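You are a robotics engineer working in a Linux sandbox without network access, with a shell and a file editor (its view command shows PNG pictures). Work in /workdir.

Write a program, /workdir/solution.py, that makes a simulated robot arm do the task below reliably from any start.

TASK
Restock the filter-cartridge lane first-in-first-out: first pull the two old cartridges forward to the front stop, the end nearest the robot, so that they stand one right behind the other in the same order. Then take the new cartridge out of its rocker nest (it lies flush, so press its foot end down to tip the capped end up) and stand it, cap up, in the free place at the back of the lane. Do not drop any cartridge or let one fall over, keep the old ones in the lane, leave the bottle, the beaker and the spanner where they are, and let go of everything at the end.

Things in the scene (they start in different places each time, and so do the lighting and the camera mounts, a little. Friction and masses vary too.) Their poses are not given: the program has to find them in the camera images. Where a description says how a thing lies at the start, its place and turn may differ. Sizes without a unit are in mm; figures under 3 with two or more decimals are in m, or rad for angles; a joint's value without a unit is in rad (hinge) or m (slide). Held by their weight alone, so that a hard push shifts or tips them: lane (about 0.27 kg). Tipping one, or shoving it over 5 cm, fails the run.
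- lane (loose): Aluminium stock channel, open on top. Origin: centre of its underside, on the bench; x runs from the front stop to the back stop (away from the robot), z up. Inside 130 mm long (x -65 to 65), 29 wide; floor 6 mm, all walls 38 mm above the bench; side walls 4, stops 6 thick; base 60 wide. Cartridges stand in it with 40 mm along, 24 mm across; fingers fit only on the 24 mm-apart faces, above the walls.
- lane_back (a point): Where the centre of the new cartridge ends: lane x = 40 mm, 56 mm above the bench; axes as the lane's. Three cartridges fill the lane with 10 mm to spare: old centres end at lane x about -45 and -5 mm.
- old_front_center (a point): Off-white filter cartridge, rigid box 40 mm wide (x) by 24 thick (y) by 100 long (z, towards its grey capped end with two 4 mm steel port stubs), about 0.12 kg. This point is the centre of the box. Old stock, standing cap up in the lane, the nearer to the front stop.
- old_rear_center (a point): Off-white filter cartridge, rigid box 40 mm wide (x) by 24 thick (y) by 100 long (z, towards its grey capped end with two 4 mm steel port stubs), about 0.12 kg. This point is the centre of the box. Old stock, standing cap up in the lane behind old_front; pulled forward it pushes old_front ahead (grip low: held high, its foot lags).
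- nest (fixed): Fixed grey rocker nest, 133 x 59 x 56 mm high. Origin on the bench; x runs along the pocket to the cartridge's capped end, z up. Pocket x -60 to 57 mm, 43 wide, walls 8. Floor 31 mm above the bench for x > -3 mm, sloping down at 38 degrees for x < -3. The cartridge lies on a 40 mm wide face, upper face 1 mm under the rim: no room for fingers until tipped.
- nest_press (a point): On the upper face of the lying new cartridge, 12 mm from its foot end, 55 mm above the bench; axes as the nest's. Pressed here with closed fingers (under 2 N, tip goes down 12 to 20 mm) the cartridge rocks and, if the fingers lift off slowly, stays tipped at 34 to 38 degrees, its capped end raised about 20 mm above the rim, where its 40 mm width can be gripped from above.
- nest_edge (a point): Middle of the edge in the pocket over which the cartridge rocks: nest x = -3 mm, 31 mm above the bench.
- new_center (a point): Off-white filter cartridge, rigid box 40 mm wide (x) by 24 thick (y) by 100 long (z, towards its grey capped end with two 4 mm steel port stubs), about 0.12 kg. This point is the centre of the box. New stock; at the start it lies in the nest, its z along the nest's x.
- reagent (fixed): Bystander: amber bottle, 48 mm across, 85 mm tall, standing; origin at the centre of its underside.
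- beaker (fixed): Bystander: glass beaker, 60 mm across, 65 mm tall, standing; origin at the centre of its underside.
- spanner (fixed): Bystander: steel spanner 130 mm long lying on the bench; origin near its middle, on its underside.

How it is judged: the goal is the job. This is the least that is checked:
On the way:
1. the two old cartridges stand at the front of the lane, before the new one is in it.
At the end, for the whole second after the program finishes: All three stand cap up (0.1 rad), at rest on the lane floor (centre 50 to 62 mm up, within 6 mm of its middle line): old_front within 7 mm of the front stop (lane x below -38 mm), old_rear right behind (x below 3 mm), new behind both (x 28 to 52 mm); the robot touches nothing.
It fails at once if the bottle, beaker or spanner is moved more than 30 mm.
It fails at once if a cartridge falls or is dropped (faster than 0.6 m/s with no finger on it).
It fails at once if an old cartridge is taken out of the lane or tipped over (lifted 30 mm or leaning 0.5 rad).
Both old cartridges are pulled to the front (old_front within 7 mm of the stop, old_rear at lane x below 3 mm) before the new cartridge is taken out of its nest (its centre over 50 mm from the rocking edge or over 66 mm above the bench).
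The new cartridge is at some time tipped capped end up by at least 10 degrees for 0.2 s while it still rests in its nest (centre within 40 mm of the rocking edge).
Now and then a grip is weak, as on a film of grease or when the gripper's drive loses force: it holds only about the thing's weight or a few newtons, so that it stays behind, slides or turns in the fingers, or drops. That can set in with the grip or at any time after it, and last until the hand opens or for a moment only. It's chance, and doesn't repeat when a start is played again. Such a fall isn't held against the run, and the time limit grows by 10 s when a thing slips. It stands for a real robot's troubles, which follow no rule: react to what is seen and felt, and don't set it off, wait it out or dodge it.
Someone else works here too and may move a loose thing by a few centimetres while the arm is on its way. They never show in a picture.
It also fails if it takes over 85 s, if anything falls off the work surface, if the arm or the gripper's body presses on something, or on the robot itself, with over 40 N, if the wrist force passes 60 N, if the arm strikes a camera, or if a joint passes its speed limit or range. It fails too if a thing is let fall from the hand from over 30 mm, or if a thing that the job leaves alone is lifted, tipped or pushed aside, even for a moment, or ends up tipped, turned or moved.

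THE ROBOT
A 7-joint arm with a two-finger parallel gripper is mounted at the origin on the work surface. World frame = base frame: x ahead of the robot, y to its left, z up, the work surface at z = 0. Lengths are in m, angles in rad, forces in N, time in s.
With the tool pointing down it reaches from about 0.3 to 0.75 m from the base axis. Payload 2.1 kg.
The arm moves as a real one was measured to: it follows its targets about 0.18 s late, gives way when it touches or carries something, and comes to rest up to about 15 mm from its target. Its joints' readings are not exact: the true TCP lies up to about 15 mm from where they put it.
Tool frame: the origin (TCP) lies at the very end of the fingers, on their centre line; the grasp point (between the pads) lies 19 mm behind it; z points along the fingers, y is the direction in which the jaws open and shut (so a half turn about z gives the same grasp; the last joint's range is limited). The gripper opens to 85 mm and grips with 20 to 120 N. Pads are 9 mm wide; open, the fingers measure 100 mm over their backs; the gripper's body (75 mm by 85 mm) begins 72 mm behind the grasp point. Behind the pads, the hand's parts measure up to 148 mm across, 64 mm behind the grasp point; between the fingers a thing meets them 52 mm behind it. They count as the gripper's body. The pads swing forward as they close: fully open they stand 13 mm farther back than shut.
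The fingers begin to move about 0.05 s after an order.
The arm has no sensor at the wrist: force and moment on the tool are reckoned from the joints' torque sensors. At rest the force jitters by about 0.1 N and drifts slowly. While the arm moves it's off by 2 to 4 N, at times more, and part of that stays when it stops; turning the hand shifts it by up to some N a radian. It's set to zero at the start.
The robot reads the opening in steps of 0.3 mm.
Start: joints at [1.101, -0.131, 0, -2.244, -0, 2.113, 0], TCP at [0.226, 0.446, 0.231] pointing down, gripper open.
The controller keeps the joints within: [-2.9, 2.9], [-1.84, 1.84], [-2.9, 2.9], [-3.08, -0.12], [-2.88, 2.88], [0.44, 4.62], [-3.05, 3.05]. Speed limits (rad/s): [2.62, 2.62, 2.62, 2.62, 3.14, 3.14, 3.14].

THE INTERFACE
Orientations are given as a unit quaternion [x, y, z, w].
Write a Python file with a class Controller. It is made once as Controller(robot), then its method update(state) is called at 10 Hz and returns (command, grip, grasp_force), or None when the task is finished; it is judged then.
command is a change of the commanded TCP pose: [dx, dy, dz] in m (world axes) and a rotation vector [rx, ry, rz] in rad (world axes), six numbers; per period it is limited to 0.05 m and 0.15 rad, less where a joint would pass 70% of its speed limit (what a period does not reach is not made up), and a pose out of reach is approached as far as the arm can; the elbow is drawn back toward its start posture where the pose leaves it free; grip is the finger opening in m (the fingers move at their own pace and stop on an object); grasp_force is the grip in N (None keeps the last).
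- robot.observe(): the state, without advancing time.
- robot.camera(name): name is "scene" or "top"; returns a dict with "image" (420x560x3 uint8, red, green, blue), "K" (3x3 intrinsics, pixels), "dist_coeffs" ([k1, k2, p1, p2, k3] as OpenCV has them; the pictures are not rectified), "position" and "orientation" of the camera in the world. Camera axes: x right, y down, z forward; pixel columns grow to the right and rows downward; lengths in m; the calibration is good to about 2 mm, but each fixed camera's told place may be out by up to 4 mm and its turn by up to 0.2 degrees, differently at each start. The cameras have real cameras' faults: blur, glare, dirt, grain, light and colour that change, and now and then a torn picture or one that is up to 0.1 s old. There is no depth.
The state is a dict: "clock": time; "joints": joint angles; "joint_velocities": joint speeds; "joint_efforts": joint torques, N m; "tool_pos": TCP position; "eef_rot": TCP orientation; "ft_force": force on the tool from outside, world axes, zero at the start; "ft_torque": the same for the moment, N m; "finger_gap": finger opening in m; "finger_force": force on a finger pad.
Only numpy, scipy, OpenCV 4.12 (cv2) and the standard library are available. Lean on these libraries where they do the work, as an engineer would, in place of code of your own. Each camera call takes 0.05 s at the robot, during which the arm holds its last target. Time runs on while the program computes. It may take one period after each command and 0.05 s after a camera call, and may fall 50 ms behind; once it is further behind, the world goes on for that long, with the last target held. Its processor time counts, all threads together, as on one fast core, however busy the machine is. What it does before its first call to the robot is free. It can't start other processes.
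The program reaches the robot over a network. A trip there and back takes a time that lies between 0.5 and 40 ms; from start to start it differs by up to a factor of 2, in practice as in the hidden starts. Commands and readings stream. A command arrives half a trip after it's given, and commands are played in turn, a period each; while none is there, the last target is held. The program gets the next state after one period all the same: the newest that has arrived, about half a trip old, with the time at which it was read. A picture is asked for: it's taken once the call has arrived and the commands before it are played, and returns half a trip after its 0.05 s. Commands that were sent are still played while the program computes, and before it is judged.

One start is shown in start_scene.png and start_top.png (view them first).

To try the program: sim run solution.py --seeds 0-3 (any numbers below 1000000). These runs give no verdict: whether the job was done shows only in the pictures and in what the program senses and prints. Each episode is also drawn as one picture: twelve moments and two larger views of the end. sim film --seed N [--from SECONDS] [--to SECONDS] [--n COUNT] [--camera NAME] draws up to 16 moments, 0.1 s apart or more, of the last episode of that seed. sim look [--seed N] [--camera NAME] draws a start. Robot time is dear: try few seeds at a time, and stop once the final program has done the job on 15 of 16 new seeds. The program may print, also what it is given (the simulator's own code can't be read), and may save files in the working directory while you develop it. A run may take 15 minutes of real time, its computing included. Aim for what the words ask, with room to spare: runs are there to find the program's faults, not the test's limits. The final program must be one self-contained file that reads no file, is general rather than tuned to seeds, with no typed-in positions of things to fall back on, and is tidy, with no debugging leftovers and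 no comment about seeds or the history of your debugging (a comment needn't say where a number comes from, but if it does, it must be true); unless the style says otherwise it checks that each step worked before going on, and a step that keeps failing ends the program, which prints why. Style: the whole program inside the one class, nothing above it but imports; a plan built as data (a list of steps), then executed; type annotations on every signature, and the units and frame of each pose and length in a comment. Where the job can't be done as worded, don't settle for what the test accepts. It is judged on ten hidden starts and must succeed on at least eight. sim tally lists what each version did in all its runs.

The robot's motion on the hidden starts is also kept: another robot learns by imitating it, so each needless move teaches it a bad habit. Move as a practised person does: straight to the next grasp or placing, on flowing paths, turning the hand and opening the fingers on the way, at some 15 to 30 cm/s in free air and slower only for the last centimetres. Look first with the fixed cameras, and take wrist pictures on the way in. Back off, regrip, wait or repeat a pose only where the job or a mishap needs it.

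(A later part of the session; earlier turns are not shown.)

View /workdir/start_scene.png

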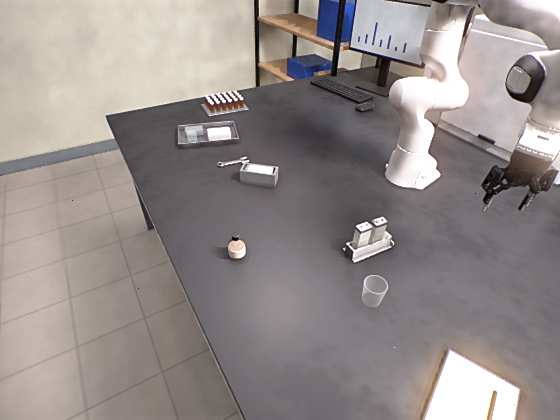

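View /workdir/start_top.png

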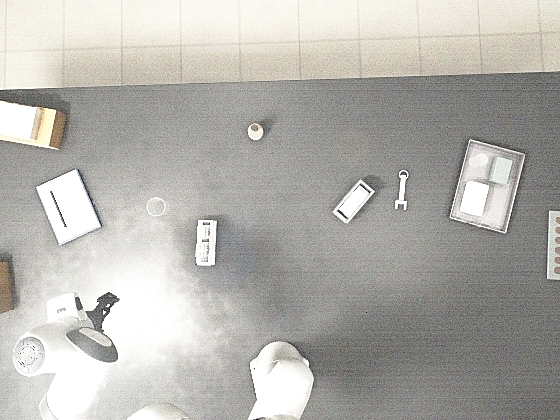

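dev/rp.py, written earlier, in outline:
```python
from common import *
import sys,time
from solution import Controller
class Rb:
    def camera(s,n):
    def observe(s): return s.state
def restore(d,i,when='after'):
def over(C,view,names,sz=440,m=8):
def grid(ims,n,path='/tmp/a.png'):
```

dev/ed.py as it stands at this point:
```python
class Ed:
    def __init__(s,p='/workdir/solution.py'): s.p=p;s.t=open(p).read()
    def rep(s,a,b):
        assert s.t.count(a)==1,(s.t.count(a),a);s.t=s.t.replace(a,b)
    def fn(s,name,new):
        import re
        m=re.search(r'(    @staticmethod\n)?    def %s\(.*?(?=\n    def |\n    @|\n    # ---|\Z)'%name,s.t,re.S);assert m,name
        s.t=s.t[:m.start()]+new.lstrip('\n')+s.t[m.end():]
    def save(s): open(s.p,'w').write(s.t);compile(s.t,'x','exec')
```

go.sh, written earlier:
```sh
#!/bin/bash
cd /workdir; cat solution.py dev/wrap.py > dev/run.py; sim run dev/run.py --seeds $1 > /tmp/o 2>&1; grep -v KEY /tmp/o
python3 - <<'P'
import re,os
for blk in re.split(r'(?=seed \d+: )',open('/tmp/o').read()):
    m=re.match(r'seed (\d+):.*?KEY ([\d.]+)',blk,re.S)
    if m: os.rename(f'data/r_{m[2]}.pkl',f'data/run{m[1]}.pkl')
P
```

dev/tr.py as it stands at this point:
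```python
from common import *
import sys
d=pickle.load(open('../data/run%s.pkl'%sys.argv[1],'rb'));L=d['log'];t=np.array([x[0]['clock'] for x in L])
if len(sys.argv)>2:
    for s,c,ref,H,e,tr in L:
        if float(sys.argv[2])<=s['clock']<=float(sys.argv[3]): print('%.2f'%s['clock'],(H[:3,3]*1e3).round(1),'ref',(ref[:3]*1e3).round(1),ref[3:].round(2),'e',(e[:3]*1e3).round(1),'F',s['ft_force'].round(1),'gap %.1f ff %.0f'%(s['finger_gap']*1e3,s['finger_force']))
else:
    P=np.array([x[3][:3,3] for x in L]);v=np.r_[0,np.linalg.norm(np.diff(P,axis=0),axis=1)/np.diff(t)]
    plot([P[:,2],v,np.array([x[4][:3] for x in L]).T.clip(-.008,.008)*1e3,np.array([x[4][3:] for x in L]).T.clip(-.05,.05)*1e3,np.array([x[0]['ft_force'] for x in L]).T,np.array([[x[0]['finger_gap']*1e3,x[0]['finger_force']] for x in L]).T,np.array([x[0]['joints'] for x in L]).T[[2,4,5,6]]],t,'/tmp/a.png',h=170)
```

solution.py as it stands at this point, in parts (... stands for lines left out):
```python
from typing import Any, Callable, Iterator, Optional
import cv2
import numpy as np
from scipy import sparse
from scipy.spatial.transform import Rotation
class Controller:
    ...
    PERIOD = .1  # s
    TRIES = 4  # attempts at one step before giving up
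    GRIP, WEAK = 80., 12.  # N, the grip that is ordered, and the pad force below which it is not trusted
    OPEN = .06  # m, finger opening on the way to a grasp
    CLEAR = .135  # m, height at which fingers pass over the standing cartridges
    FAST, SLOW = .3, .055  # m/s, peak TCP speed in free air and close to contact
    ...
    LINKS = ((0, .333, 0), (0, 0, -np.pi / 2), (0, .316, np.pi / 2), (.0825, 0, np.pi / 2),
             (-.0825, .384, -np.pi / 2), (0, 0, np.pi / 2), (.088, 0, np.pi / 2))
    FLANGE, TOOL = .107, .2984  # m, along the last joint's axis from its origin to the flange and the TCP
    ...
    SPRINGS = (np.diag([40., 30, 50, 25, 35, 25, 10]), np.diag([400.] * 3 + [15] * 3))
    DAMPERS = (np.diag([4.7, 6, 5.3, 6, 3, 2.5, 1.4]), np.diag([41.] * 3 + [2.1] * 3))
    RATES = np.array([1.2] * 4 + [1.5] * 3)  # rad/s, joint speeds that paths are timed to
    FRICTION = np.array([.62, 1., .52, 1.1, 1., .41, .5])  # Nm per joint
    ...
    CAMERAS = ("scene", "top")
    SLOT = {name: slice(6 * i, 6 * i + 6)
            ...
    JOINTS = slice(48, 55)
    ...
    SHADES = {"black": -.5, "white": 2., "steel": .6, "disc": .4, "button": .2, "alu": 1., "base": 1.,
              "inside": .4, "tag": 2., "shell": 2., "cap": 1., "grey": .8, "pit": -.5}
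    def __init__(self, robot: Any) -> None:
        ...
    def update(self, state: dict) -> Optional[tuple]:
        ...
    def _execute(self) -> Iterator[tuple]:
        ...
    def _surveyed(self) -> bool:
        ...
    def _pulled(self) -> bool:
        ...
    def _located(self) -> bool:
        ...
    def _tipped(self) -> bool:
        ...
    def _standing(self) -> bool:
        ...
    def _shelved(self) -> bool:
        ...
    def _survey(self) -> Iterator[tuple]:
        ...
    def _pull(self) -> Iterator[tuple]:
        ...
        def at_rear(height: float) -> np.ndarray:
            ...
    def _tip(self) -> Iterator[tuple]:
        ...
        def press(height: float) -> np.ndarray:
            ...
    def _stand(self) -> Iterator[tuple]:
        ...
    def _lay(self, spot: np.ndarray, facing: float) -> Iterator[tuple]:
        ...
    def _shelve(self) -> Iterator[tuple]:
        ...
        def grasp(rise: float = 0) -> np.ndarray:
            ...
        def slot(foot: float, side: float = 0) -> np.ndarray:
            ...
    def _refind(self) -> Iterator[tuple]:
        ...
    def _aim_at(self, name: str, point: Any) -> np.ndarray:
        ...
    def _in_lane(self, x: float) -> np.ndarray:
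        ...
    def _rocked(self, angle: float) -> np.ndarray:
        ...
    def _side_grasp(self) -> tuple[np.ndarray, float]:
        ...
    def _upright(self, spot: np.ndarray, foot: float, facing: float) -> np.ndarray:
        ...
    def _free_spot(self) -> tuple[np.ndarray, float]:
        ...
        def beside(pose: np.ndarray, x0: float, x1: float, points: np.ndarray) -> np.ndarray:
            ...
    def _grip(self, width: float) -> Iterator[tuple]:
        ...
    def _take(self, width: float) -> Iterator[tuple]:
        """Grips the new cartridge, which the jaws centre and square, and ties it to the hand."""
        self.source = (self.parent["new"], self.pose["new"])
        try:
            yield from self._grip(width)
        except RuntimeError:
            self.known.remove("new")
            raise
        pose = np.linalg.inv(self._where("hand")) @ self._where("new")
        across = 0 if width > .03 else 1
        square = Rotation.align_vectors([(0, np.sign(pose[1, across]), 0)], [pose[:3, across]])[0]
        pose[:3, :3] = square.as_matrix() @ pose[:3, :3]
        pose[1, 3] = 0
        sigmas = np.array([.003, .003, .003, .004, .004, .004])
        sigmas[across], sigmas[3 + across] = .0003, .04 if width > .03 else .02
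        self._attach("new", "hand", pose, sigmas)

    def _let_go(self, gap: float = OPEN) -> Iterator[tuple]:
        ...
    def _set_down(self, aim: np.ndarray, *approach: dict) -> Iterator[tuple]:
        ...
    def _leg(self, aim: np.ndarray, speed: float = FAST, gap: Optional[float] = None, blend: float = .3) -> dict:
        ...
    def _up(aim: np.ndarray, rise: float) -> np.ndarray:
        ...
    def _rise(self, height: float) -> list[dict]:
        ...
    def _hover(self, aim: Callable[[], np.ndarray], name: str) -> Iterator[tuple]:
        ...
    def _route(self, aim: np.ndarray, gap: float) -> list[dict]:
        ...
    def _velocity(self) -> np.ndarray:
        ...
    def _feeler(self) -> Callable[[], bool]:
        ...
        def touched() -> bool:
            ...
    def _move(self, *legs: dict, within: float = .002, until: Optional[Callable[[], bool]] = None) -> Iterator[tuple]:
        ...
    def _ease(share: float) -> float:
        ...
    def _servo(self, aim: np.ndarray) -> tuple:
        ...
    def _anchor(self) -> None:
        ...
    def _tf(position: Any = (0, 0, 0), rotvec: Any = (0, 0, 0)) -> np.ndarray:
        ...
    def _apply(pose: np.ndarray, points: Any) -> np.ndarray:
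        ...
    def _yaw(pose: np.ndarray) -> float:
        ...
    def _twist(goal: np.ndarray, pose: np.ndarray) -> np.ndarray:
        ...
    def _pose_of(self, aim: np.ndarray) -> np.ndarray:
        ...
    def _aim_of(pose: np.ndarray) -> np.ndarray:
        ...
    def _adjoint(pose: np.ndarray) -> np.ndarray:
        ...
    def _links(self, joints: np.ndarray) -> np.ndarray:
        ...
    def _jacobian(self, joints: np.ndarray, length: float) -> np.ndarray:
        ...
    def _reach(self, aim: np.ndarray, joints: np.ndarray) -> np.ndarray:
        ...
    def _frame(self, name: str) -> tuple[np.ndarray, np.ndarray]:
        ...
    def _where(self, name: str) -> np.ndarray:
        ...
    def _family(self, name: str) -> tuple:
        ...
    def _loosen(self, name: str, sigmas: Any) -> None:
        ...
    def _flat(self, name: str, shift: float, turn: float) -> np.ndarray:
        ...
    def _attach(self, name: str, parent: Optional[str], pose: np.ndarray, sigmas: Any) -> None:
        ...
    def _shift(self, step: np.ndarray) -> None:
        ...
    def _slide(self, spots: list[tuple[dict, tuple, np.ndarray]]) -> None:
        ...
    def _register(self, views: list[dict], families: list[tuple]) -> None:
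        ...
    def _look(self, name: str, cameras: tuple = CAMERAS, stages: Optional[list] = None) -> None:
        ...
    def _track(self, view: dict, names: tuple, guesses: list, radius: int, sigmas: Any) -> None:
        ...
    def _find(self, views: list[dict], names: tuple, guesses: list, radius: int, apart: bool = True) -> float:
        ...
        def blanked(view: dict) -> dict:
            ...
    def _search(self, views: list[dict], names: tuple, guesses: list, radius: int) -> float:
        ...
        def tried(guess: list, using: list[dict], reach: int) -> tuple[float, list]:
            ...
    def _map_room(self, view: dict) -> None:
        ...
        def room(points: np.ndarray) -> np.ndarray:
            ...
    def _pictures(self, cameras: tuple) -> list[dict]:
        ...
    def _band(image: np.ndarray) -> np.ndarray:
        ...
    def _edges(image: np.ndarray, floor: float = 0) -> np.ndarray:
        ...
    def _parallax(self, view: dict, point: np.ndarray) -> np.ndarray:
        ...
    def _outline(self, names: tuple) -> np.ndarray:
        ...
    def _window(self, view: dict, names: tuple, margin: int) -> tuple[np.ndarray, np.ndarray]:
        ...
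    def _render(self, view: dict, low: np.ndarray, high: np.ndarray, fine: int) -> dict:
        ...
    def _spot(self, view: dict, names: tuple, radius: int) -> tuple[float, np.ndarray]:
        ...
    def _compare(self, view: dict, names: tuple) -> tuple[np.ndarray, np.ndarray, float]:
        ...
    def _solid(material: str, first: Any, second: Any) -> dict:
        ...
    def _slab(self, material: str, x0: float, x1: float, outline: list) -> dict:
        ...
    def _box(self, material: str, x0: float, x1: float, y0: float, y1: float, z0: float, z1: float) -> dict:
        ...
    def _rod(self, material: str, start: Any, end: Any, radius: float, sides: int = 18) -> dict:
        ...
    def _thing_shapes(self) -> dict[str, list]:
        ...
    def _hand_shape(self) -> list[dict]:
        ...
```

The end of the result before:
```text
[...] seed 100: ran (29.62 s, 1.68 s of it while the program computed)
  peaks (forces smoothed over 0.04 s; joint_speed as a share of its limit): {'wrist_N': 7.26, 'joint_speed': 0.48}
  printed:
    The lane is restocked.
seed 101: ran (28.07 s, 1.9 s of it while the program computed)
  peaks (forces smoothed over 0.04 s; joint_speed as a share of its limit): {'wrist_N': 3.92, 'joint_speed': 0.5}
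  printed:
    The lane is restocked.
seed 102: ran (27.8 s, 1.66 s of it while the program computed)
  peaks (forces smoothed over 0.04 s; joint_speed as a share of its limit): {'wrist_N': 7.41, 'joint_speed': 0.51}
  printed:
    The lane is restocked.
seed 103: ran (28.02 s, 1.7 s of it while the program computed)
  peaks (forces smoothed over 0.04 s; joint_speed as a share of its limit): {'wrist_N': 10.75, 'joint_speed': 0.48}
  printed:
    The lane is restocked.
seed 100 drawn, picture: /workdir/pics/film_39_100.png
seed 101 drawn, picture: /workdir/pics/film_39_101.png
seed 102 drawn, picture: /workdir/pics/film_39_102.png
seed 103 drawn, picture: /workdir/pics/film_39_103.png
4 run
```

```bash
cd /workdir; sim run solution.py --seeds 104-107; cat > dev/ends.py <<'P'
import cv2,glob,sys,numpy as np
ims=[]
for s in sys.argv[1:]:
    f=sorted(glob.glob(f'/workdir/pics/film_*_{s}.png'),key=lambda p:int(p.split('_')[1]))[-1];a=cv2.imread(f)
    st=cv2.resize(a[45:200,70:250],(360,310),interpolation=cv2.INTER_CUBIC);en=a[675+90:675+400,600+140:600+500]
    o=cv2.resize(np.hstack([st,en]),None,fx=1.35,fy=1.35,interpolation=cv2.INTER_CUBIC);cv2.putText(o,s,(5,25),0,.8,(0,255,255),2);ims.append(o)
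ims+=[ims[0]*0]*(len(ims)%2);cv2.imwrite('/tmp/a.png',np.vstack([np.hstack(ims[i:i+2]) for i in range(0,len(ims),2)]))
P
python3 dev/ends.py 100 101 102 103 104 105 106 107
```

View /tmp/a.png

```text
seed 104: ran (29.77 s, 1.45 s of it while the program computed)
  peaks (forces smoothed over 0.04 s; joint_speed as a share of its limit): {'wrist_N': 5.83, 'joint_speed': 0.51}
  printed:
    The lane is restocked.
seed 105: ran (29.13 s, 1.4 s of it while the program computed)
  peaks (forces smoothed over 0.04 s; joint_speed as a share of its limit): {'wrist_N': 5.01, 'joint_speed': 0.48}
  printed:
    The lane is restocked.
seed 106: ran (29.41 s, 1.62 s of it while the program computed)
  peaks (forces smoothed over 0.04 s; joint_speed as a share of its limit): {'wrist_N': 5.89, 'joint_speed': 0.48}
  printed:
    The lane is restocked.
seed 107: ran (36.0 s, 2.23 s of it while the program computed)
  peaks (forces smoothed over 0.04 s; joint_speed as a share of its limit): {'wrist_N': 10.91, 'joint_speed': 0.49}
  printed:
    The lane is restocked.
seed 104 drawn, picture: /workdir/pics/film_43_104.png
seed 105 drawn, picture: /workdir/pics/film_43_105.png
seed 106 drawn, picture: /workdir/pics/film_43_106.png
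seed 107 drawn, picture: /workdir/pics/film_43_107.png
4 run
```

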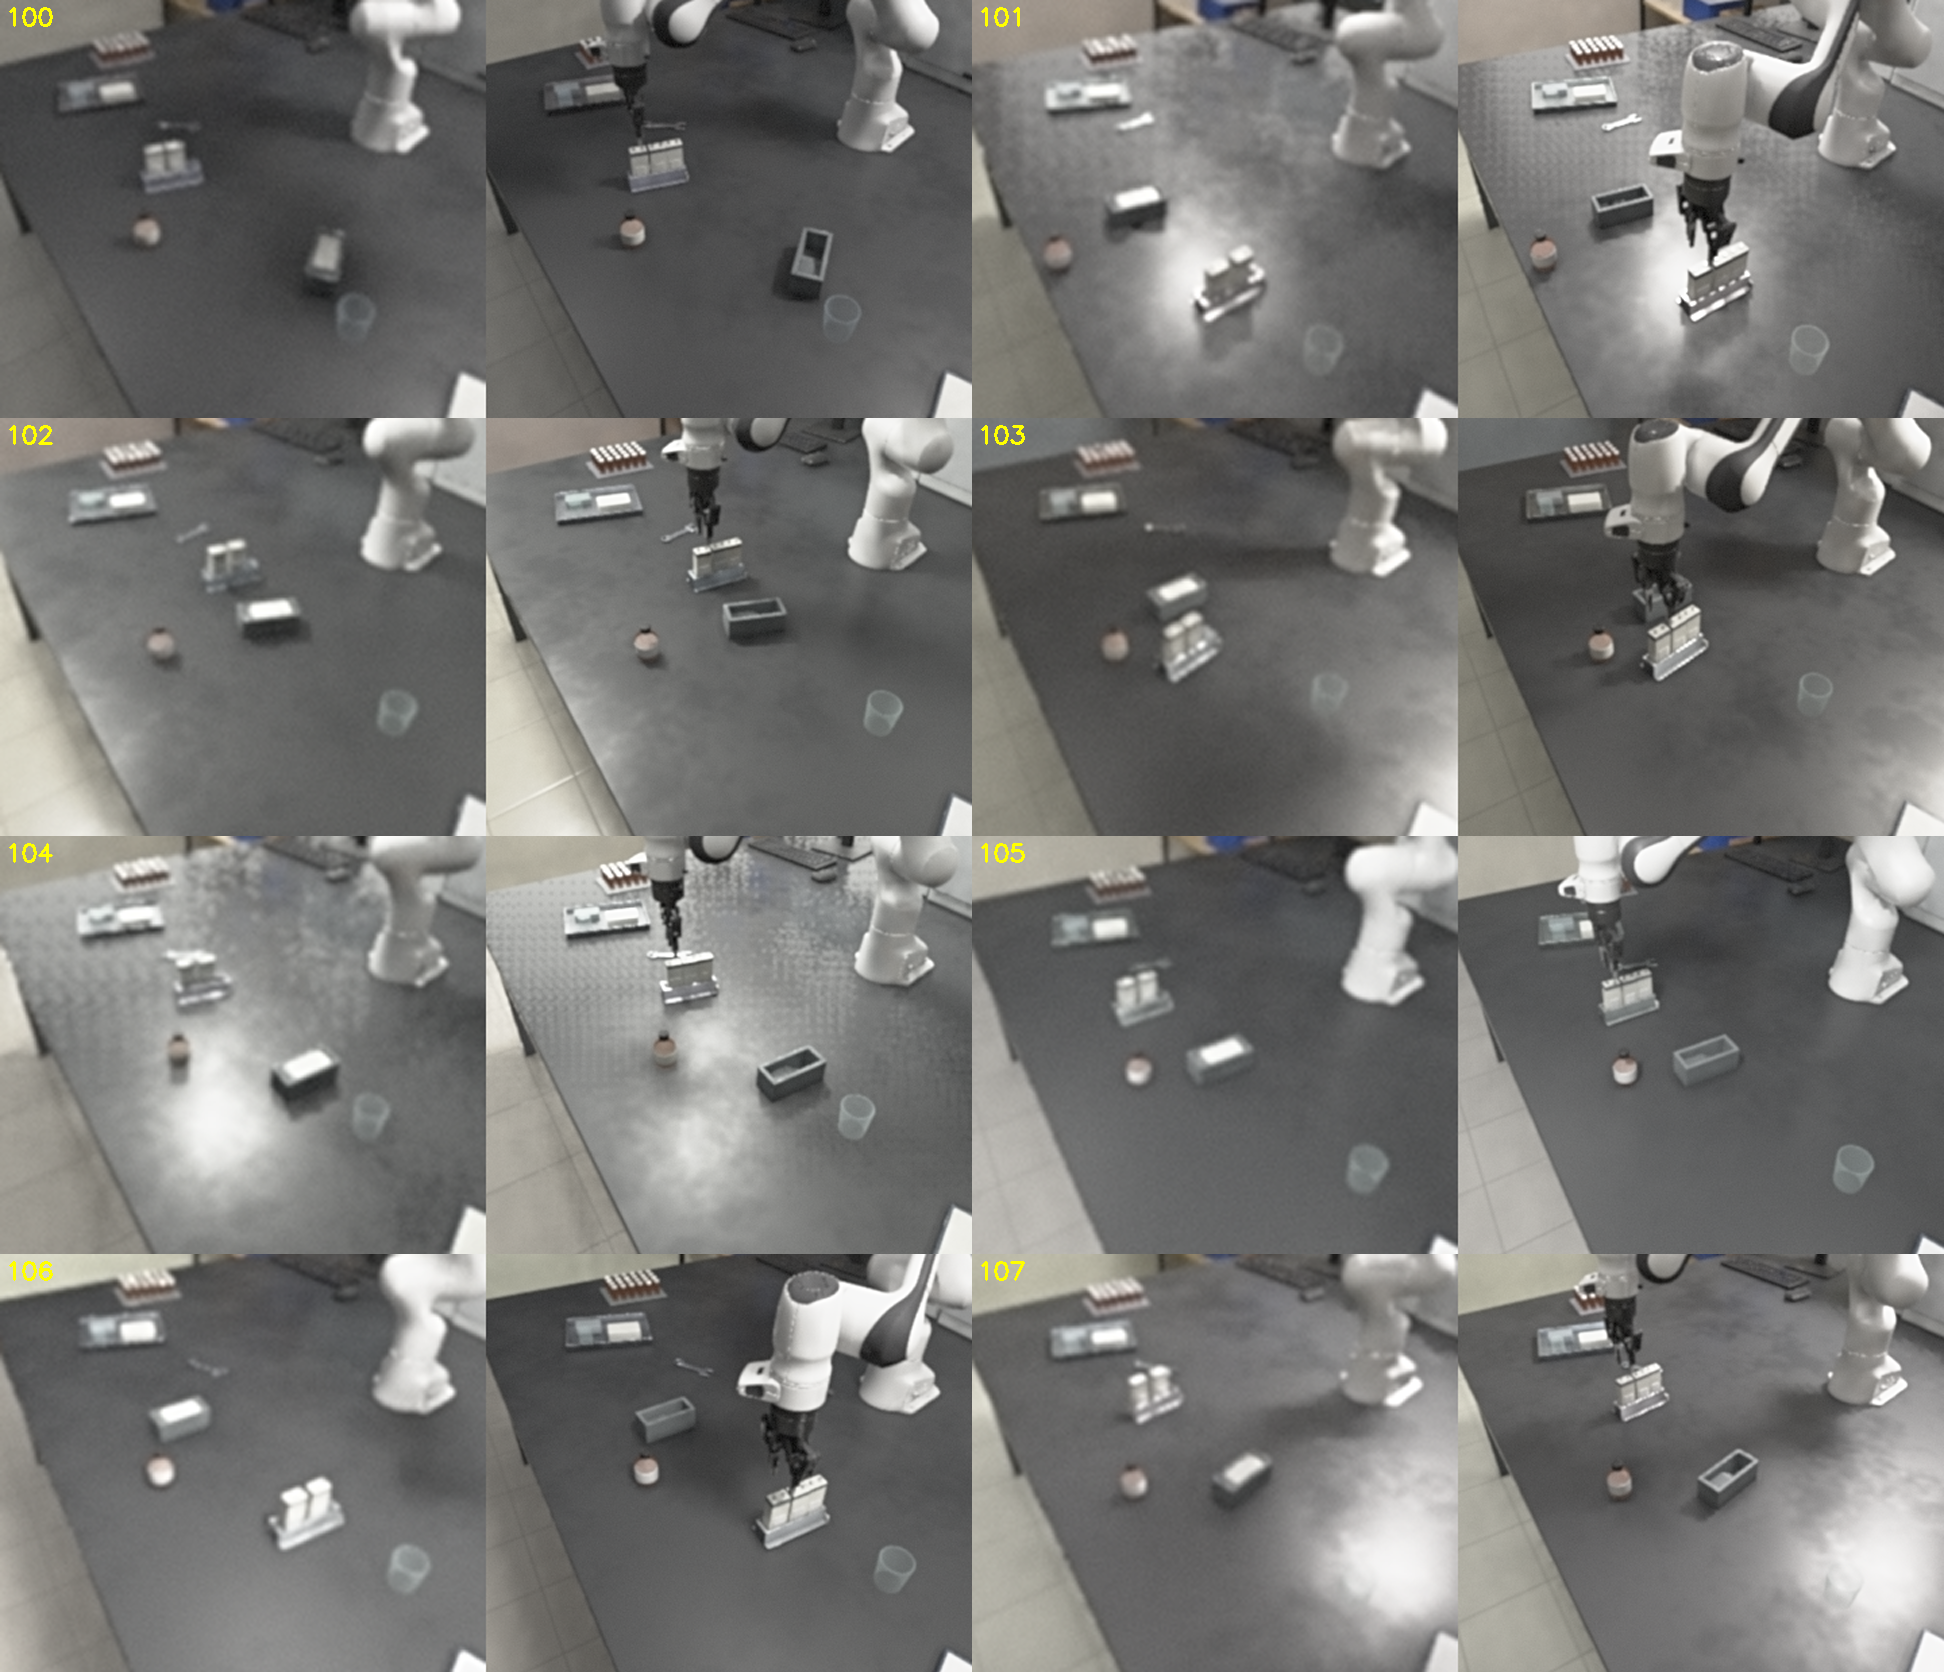

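```bash
cd /workdir; sim film --seed 107 --from 20 --to 35 --n 16 --camera scene
```

View /workdir/pics/film_43_107.png

```text
picture: /workdir/pics/part_0_107.png
```

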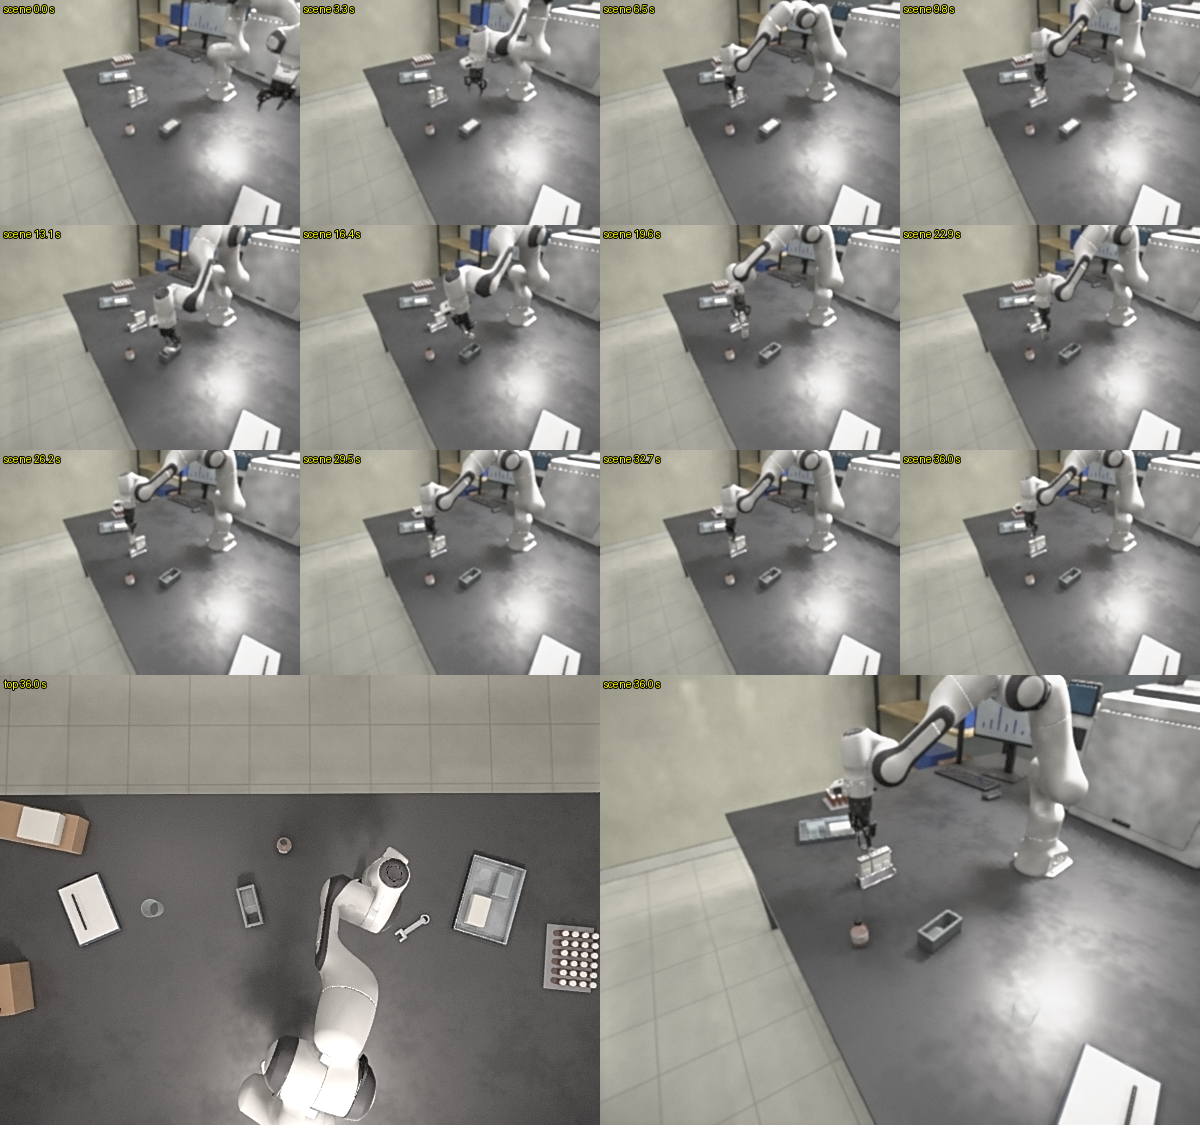

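View /workdir/pics/part_0_107.png

```bash
cd /workdir/dev; export OMP_NUM_THREADS=1 OPENBLAS_NUM_THREADS=1; ./go.sh 107 | cut -c1-220
```

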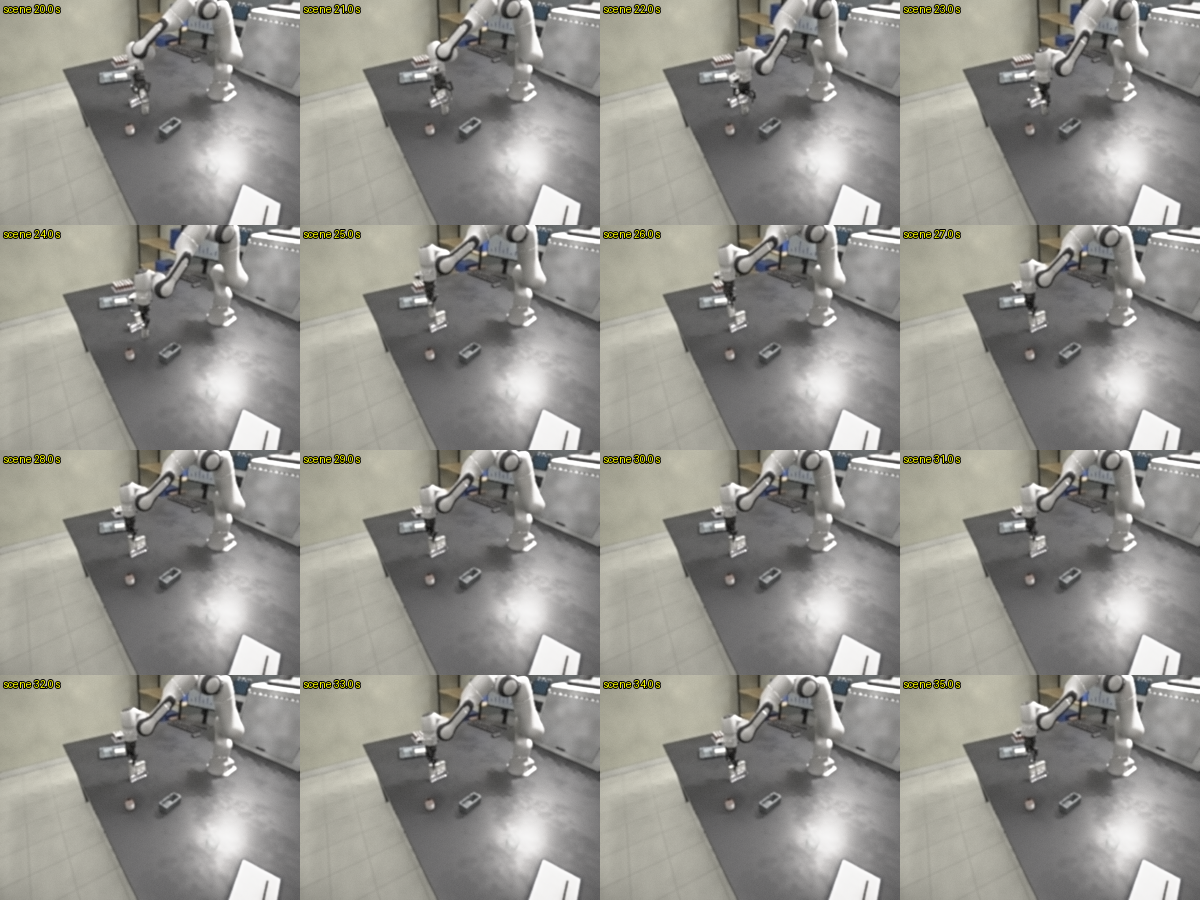

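```text
seed 107: ran (35.55 s, 2.08 s of it while the program computed)
  peaks (forces smoothed over 0.04 s; joint_speed as a share of its limit): {'wrist_N': 11.27, 'joint_speed': 0.48}
  printed:
    0.0 STEP find the lane and the nest
    0.1   look ['hand', 'lane', 'nest'] hand [-5.9, -2.8, -5.7] dlane [553.6, -248.9] old [-20.7, -0.1] [43.0, -0.6] new nest [-0.4, -0.2, 43.0] d [-0.4, -0.2, 43.0, 1209.2, 1209.2, 1209.2] up 1.57
    0.1 STEP pull the old cartridges to the front
    5.3   look ['hand', 'lane'] hand [-2.2, 7.9, -6.3] dlane [-1.7, 1.1] old [-20.8, -0.2] [42.8, -0.7] new nest [-0.4, -0.2, 43.0] d [-0.0, 0.0, 0.0, 0.0, 0.0, 0.0] up 1.57
    8.6   search ('front', 'rear') 0.54
    8.6   look ['hand', 'lane'] hand [-2.3, 7.5, -5.9] dlane [0.1, 1.0] old [-44.6, -0.5] [-4.5, 0.4] new nest [-0.5, -0.2, 43.0] d [-0.0, -0.0, 0.0, 0.0, 0.0, 0.0] up 1.57
    8.6 STEP tip the new cartridge up
    13.7   look ['hand', 'nest'] hand [-7.1, 5.5, -3.7] dlane [-0.1, -0.2] old [-44.7, -0.5] [-4.5, 0.3] new nest [-9.3, 0.4, 41.4] d [-1.6, 0.4, -1.1, 0.0, 15.8, -0.0] up 0.96
    13.7 STEP stand it on the bench
    15.1   took gap 36.3 F 80
    15.2   WEAK 30.3
    18.7   look ['hand'] hand [-0.9, 9.1, -2.6] dlane [-0.3, -0.2] old [-44.7, -0.5] [-4.5, 0.3] new hand [-16.2, 0.1, 34.6] d [0.3, 0.1, 6.3, 0.4, -8.1, 0.3] up 0.01
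    19.8   touch [-0.2  0.9 -0.6]
    20.2 STEP set it into the back of the lane
    22.5   search ('new',) 0.41
    22.5   look ['hand', 'new'] hand [-5.0, 5.9, -4.9] dlane [0.1, -0.2] old [-44.7, -0.5] [-4.5, 0.3] new None [570.1, -98.4, 50.0] d [0.3, 0.6, 0.0, 0.0, 0.0, 1.7] up 0.00
    23.2   took gap 22.3 F 78
    25.1   search ('new',) 0.50
    25.1   look ['hand', 'lane'] hand [-1.4, 7.7, -5.5] dlane [0.1, 0.4] old [-45.4, -1.4] [-4.8, 0.5] new hand [1.9, 0.0, 10.2] d [1.2, 0.0, 1.4, -0.5, 3.6, 0.0] up 0.00
    26.4   touch [ 0.5  0.2 30.3]
    27.1   search ('new',) 0.50
    27.1   look ['hand', 'lane'] hand [-2.1, 8.2, -5.7] dlane [0.0, 0.3] old [-45.9, -1.9] [-5.2, 0.5] new hand [3.9, 0.0, 10.5] d [2.0, 0.0, 0.3, -0.3, 1.7, 0.0] up 0.00
    28.5   touch [-0.2  0.1 29.5]
    29.2   search ('new',) 0.42
    29.2   look ['hand', 'lane'] hand [-1.9, 8.6, -6.0] dlane [-0.1, 0.2] old [-46.1, -2.1] [-5.4, 0.4] new hand [3.3, 0.0, 10.0] d [-0.6, 0.0, -0.5, -0.5, -13.7, 0.1] up 0.01
    30.3   touch [-0.2  0.3 29.9]
    30.9   search ('new',) 0.47
    30.9   look ['hand', 'lane'] hand [-1.6, 9.2, -5.9] dlane [0.1, 0.1] old [-46.2, -2.3] [-5.5, 0.3] new hand [3.0, 0.0, 9.5] d [-0.3, 0.0, -0.4, -0.2, -3.9, 0.1] up 0.00
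    33.1   touch [ 0.5 -0.  -1.2]
    34.2   look ['hand', 'lane'] hand [-1.0, 8.8, -5.5] dlane [0.4, 0.2] old [-46.4, -2.4] [-5.6, 0.2] new lane [41.3, -0.2, 56.7] d [1.0, -0.2, 0.7, -2.4, 8.8, -9.5] up 0.01
    The lane is restocked.
seed 107 drawn, picture: /workdir/pics/film_44_107.png
1 run
```

```bash
cd /workdir/dev; export OMP_NUM_THREADS=1 OPENBLAS_NUM_THREADS=1; python3 -c "
from rp import *
d=run(107);C,v,L=restore(d,1);La=C.pose['lane'];pz=1
for s,c,ref,H,e,tr in d['log']:
    foot=H[:3,3]+H[:3,2]*.06
    if s['clock']>24 and foot[2]<.041 and foot[2]>.03:
        print('%.1f'%s['clock'],(C._apply(np.linalg.inv(La),foot)*1e3).round(1),C._aim_of(H)[3:].round(3),(H[:3,3]-s['tool_pos'])*1e3,s['ft_force'].round(1))
for i in range(len(d['looks'])):
    C,v,L=restore(d,i);print(i,(C._apply(np.linalg.inv(La),C._apply(C.pose['lane'],(.04,0,0)))*1e3).round(1),round(C._yaw(C.pose['lane']),3),np.sqrt(np.abs(np.diag(C.cov)[C.SLOT['lane']]))*1e3, C.pose['hand'][:3,3]*1e3,C.pose['scene'][:3,3])
"; python3 rp.py 107:6:new,lane,front,rear 107:7:new,lane,front,rear 107:9:new,lane,front,rear 107:10:new,lane,front,rear 107:0:lane,front,rear:top 107:7:hand
```

View /tmp/a.png

```text
26.3 [38.4  0.9 36.5] [0.128 0.001 0.007] [-2.1462  7.581  -5.3956] [-2.3  2.6  4.3]
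26.4 [38.6  0.8 36.5] [0.128 0.002 0.006] [-2.1422  7.5857 -5.3944] [-2.1  2.1  7.9]
26.5 [38.6  0.8 36.4] [0.128 0.003 0.005] [-2.1387  7.5913 -5.3914] [-2.2  2.4 11.4]
26.6 [38.4  0.9 37. ] [0.128 0.003 0.006] [-2.1316  7.5945 -5.3882] [ 0.6  1.2 -0. ]
26.7 [37.8  1.4 39.5] [0.13  0.003 0.007] [-2.1164  7.594  -5.3848] [-0.7  1.6 -1.5]
28.4 [35.2  0.2 37.5] [0.131 0.001 0.008] [-2.1929  8.2144 -5.7078] [2.  0.4 0.8]
28.5 [35.7 -0.  36. ] [0.131 0.    0.007] [-2.2043  8.2138 -5.71  ] [-2.7  3.  10.5]
28.6 [35.7 -0.  36. ] [0.131 0.001 0.007] [-2.2022  8.2164 -5.7081] [-2.7  2.5 10.4]
28.7 [35.6 -0.1 36.7] [0.131 0.    0.006] [-2.1955  8.2171 -5.709 ] [ 0.4  1.1 -0.5]
28.8 [35.4  0.  39.2] [ 0.132 -0.     0.006] [-2.1782  8.2163 -5.7121] [0.8 1.6 0.7]
30.2 [36.2  3.7 37.5] [ 0.133  0.001 -0.006] [-1.9884  8.6008 -5.9425] [2.4 0.6 0.7]
30.3 [37.   3.5 35.8] [ 0.133  0.001 -0.008] [-2.0026  8.5988 -5.9465] [-1.7  1.1 10.6]
30.4 [36.9  3.5 35.8] [ 0.133  0.001 -0.008] [-2.0013  8.5998 -5.9453] [-1.5  1.3 10.4]
30.5 [36.7  3.6 36.7] [ 0.133  0.001 -0.007] [-1.9932  8.6013 -5.9438] [ 1.9  0.1 -0.9]
30.6 [36.8  3.7 39.4] [ 0.133  0.001 -0.008] [-1.9717  8.6013 -5.9495] [ 0.7 -0.4 -1.3]
32.1 [38.4 -2.  40.9] [ 0.131  0.001 -0.011] [-1.564   9.2403 -5.9326] [-0.3  0.6  0.9]
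32.2 [38.7 -2.4 36.5] [ 0.131  0.001 -0.011] [-1.5973  9.2391 -5.9288] [0.4 0.1 0.5]
32.3 [38.2 -2.2 30.6] [ 0.131  0.001 -0.01 ] [-1.6495  9.2337 -5.9135] [-0.8 -1.2  3.1]
0 [41.6 -1.3  0. ] 0.137 [2.0843 1.9617 0.     0.     0.     5.1521] [ 0. -0.  0.] [1.01   0.7293 0.7528]
1 [40.  0. -0.] 0.136 [1.1202 1.2233 0.     0.     0.     5.7455] [ 0.1417 -0.0068  0.0104] [1.0089 0.7299 0.7527]
2 [40.3  0.6 -0. ] 0.128 [ 1.318   1.3298  0.      0.      0.     10.9017] [0.4303 0.3237 0.1362] [1.0093 0.7304 0.7528]
3 [40.2  0.4  0. ] 0.127 [ 1.2761  1.2933  0.      0.      0.     10.8977] [-0.1348  0.2786 -0.0463] [1.0095 0.7306 0.7535]
4 [39.9  0.3  0. ] 0.127 [ 1.197   1.2464  0.      0.      0.     10.8939] [-0.0343  0.7812 -0.0831] [1.0093 0.7305 0.7537]
5 [39.9  0.   0. ] 0.127 [ 1.1538  1.1788  0.      0.      0.     10.8877] [-0.2948  1.0694 -0.1131] [1.0094 0.7304 0.754 ]
6 [40.1  0.5  0. ] 0.129 [0.9995 1.095  0.     0.     0.     8.3155] [-0.0939  1.0559 -0.1124] [1.0094 0.7305 0.7539]
7 [40.2  0.9  0. ] 0.13 [0.9478 1.0714 0.     0.     0.     7.2173] [-0.0885  0.4559  0.2089] [1.0094 0.7305 0.7539]
8 [40.2  1.1  0. ] 0.132 [0.9259 1.0596 0.     0.     0.     6.7426] [0.2077 0.1677 0.43  ] [1.0095 0.7305 0.7538]
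9 [40.3  1.2  0. ] 0.132 [0.911  1.0504 0.     0.     0.     6.486 ] [ 0.5142 -0.3241  0.4716] [1.0095 0.7306 0.754 ]
10 [40.6  1.4 -0. ] 0.132 [0.8884 1.0421 0.     0.     0.     6.172 ] [0.7339 0.1335 0.0308] [1.0095 0.7306 0.7541]
```

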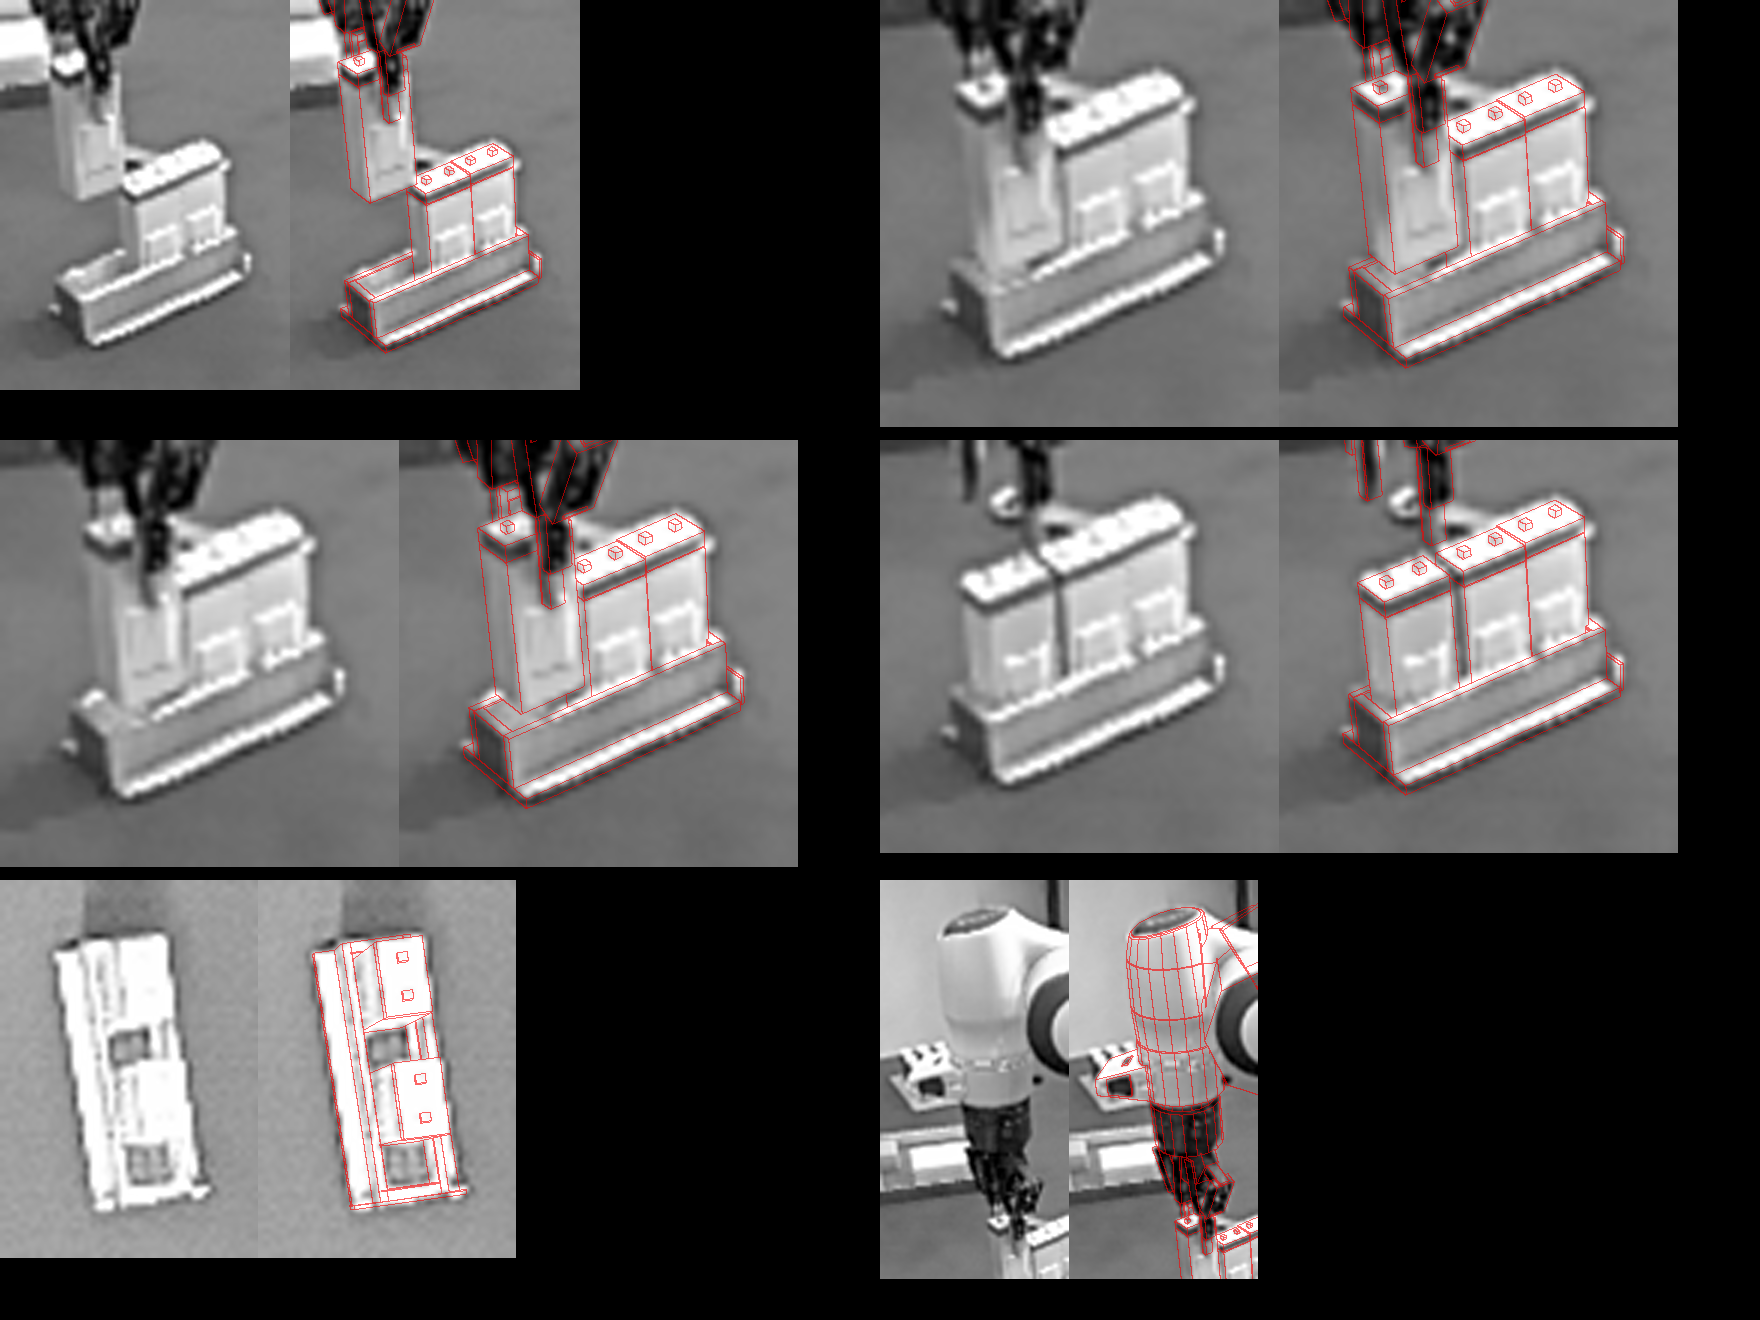

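```bash
cd /workdir/dev; export OMP_NUM_THREADS=1 OPENBLAS_NUM_THREADS=1; cp ../solution.py v6.py; python3 - <<'P'
from ed import Ed
e=Ed()
e.rep('''        pose = np.linalg.inv(self._where("hand")) @ self._where("new")
        across = 0 if width > .03 else 1
''','''        (hand, sway), (pose, doubt) = self._frame("hand"), self._frame("new")
        handover = np.eye(len(self.cov))
        handover[self.SLOT["new"]] = self._adjoint(np.linalg.inv(pose)) @ (doubt - sway)
        pose = np.linalg.inv(hand) @ pose
        across = 0 if width > .03 else 1
''')
e.rep('''        sigmas = np.array([.003, .003, .003, .004, .004, .004])
        sigmas[across], sigmas[3 + across] = .0003, .04 if width > .03 else .02
        self._attach("new", "hand", pose, sigmas)
''','''        self.parent["new"], self.pose["new"] = "hand", pose

        # What is known of its place carries over, except in the directions that the jaws have just set.
        # Lifted straight off its foot, it keeps its height in the hand, which later tells its depth in a picture.
        jaws = np.eye(3)[across]
        handover[self.SLOT["new"]] *= np.r_[1 - jaws, jaws][:, None]
        self.cov = handover @ self.cov @ handover.T
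        play, turn = (.003, .04) if width > .03 else (.0003, .01)
        self._loosen("new", np.r_[np.where(jaws, .0003, play), np.where(jaws, turn, .004)])
''')
e.save()
P
cat > t4.py <<'P'
from rp import *
import v6,solution
def go(K,d):
    Ls=d['looks'];i=[k for k,L in enumerate(Ls) if L['before']['parent']['new']=='hand' and 0<L['before']['held']<.03 and 'after' in L]
    i=[k for k in i if k-1 not in i][-1]
    import rp;rp.Controller=K
    C,v,L=restore(d,i-1);t0=L['before']['state']['clock'];log=[x for x in d['log'] if x[0]['clock']>t0]
    tk=[float(e.split()[0]) for e in d['events'] if 'took' in e][-1];C.state=min(log,key=lambda x:abs(x[0]['clock']-tk))[0]
    C._grip=lambda w:iter(());list(C._take(.024));C.held=.024;z0=C.pose['new'][:3,3].copy()
    r=C.robot;r.shots=Ls[i]['shots'];r.n={};r.state=Ls[i]['before']['state'];C._look('lane')
    out=[];pz=1;t1=r.state['clock'];zmin=1
    for s,*_ in log:
        if s['clock']>t1 and s['finger_force']>40:
            C.state=s;f=C._apply(np.linalg.inv(C._where('lane')),C._apply(C._where('new'),(0,0,-.05)))
            if f[2]<.0405<=pz: out.append(f[:2]*1e3)
            pz=f[2];zmin=min(zmin,pz)
    return zmin*1e3-6,np.round(out,1).tolist(),((C.pose['new'][:3,3]-z0)*1e3).round(1)
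if __name__=='__main__':
  Z=[]
  for sd in (2,3,4,5,6,7,8,9,10,11,13,14,107):
    d=run(sd);a=go(v6.Controller,d);b=go(solution.Controller,d);print(sd,'%.1f %.1f'%(a[0],b[0]),a[1],b[1],a[2],b[2]);Z.append((a[0],b[0],b[1][0][1]-a[1][0][1]))
  print(np.mean(Z,0),np.std(Z,0))
P
python3 t4.py
```

```text
2 0.1 0.1 [[39.3, -1.5]] [[39.3, -1.5]] [-0.6  0.   0.2] [-0.5  0.   0.3]
3 -1.2 -0.4 [[38.2, -0.8]] [[39.0, -0.6]] [0.5 0.1 0.4] [ 0.6  0.  -0.3]
4 -1.8 -1.3 [[40.9, 0.7]] [[40.9, 0.9]] [ 0.2 -0.   0.5] [ 0.2 -0.   0. ]
5 -0.0 0.9 [[39.8, -0.4]] [[38.4, -0.4]] [3.9 0.  1.4] [2.4 0.  0.5]
6 -1.7 -0.6 [[39.2, 0.7]] [[39.0, 0.7]] [-0.  -0.   1.9] [-0.2 -0.1  0.6]
7 -1.8 -1.5 [[38.7, -1.7]] [[39.1, -1.5]] [-1.  -0.   0.3] [-0.6 -0.   0.2]
8 0.1 0.5 [[40.5, 1.1]] [[39.4, 0.9]] [ 2.6  0.  -0. ] [ 1.7  0.1 -0.6]
9 0.4 0.3 [[39.9, 1.1]] [[38.4, 0.7]] [1.7 0.  0.1] [0.7 0.1 0.1]
10 0.4 0.2 [[39.7, 1.0]] [[39.3, 0.7]] [ 2.   0.  -0.2] [ 1.3  0.  -0.3]
11 -0.4 0.1 [[39.7, -0.2]] [[39.8, 0.1]] [-0.9 -0.   0.7] [-0.6 -0.   0.3]
13 0.4 0.1 [[39.9, 0.1]] [[39.2, -0.3]] [ 1.2 -0.  -0.1] [0.5 0.  0. ]
14 0.6 0.7 [[39.2, 0.1]] [[39.1, -0.0]] [0.9 0.  0.7] [0.7 0.  0.5]
107 -1.3 -0.0 [[40.5, 0.3], [37.4, -1.0], [38.1, 2.1], [40.2, -4.6]] [[39.9, 0.6], [36.7, -0.7], [37.4, 2.3], [39.5, -4.3]] [1.  0.  1.4] [ 0.4 -0.   0.2]
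[-0.4719 -0.078  -0.0154] [0.9075 0.6803 0.2413]
```

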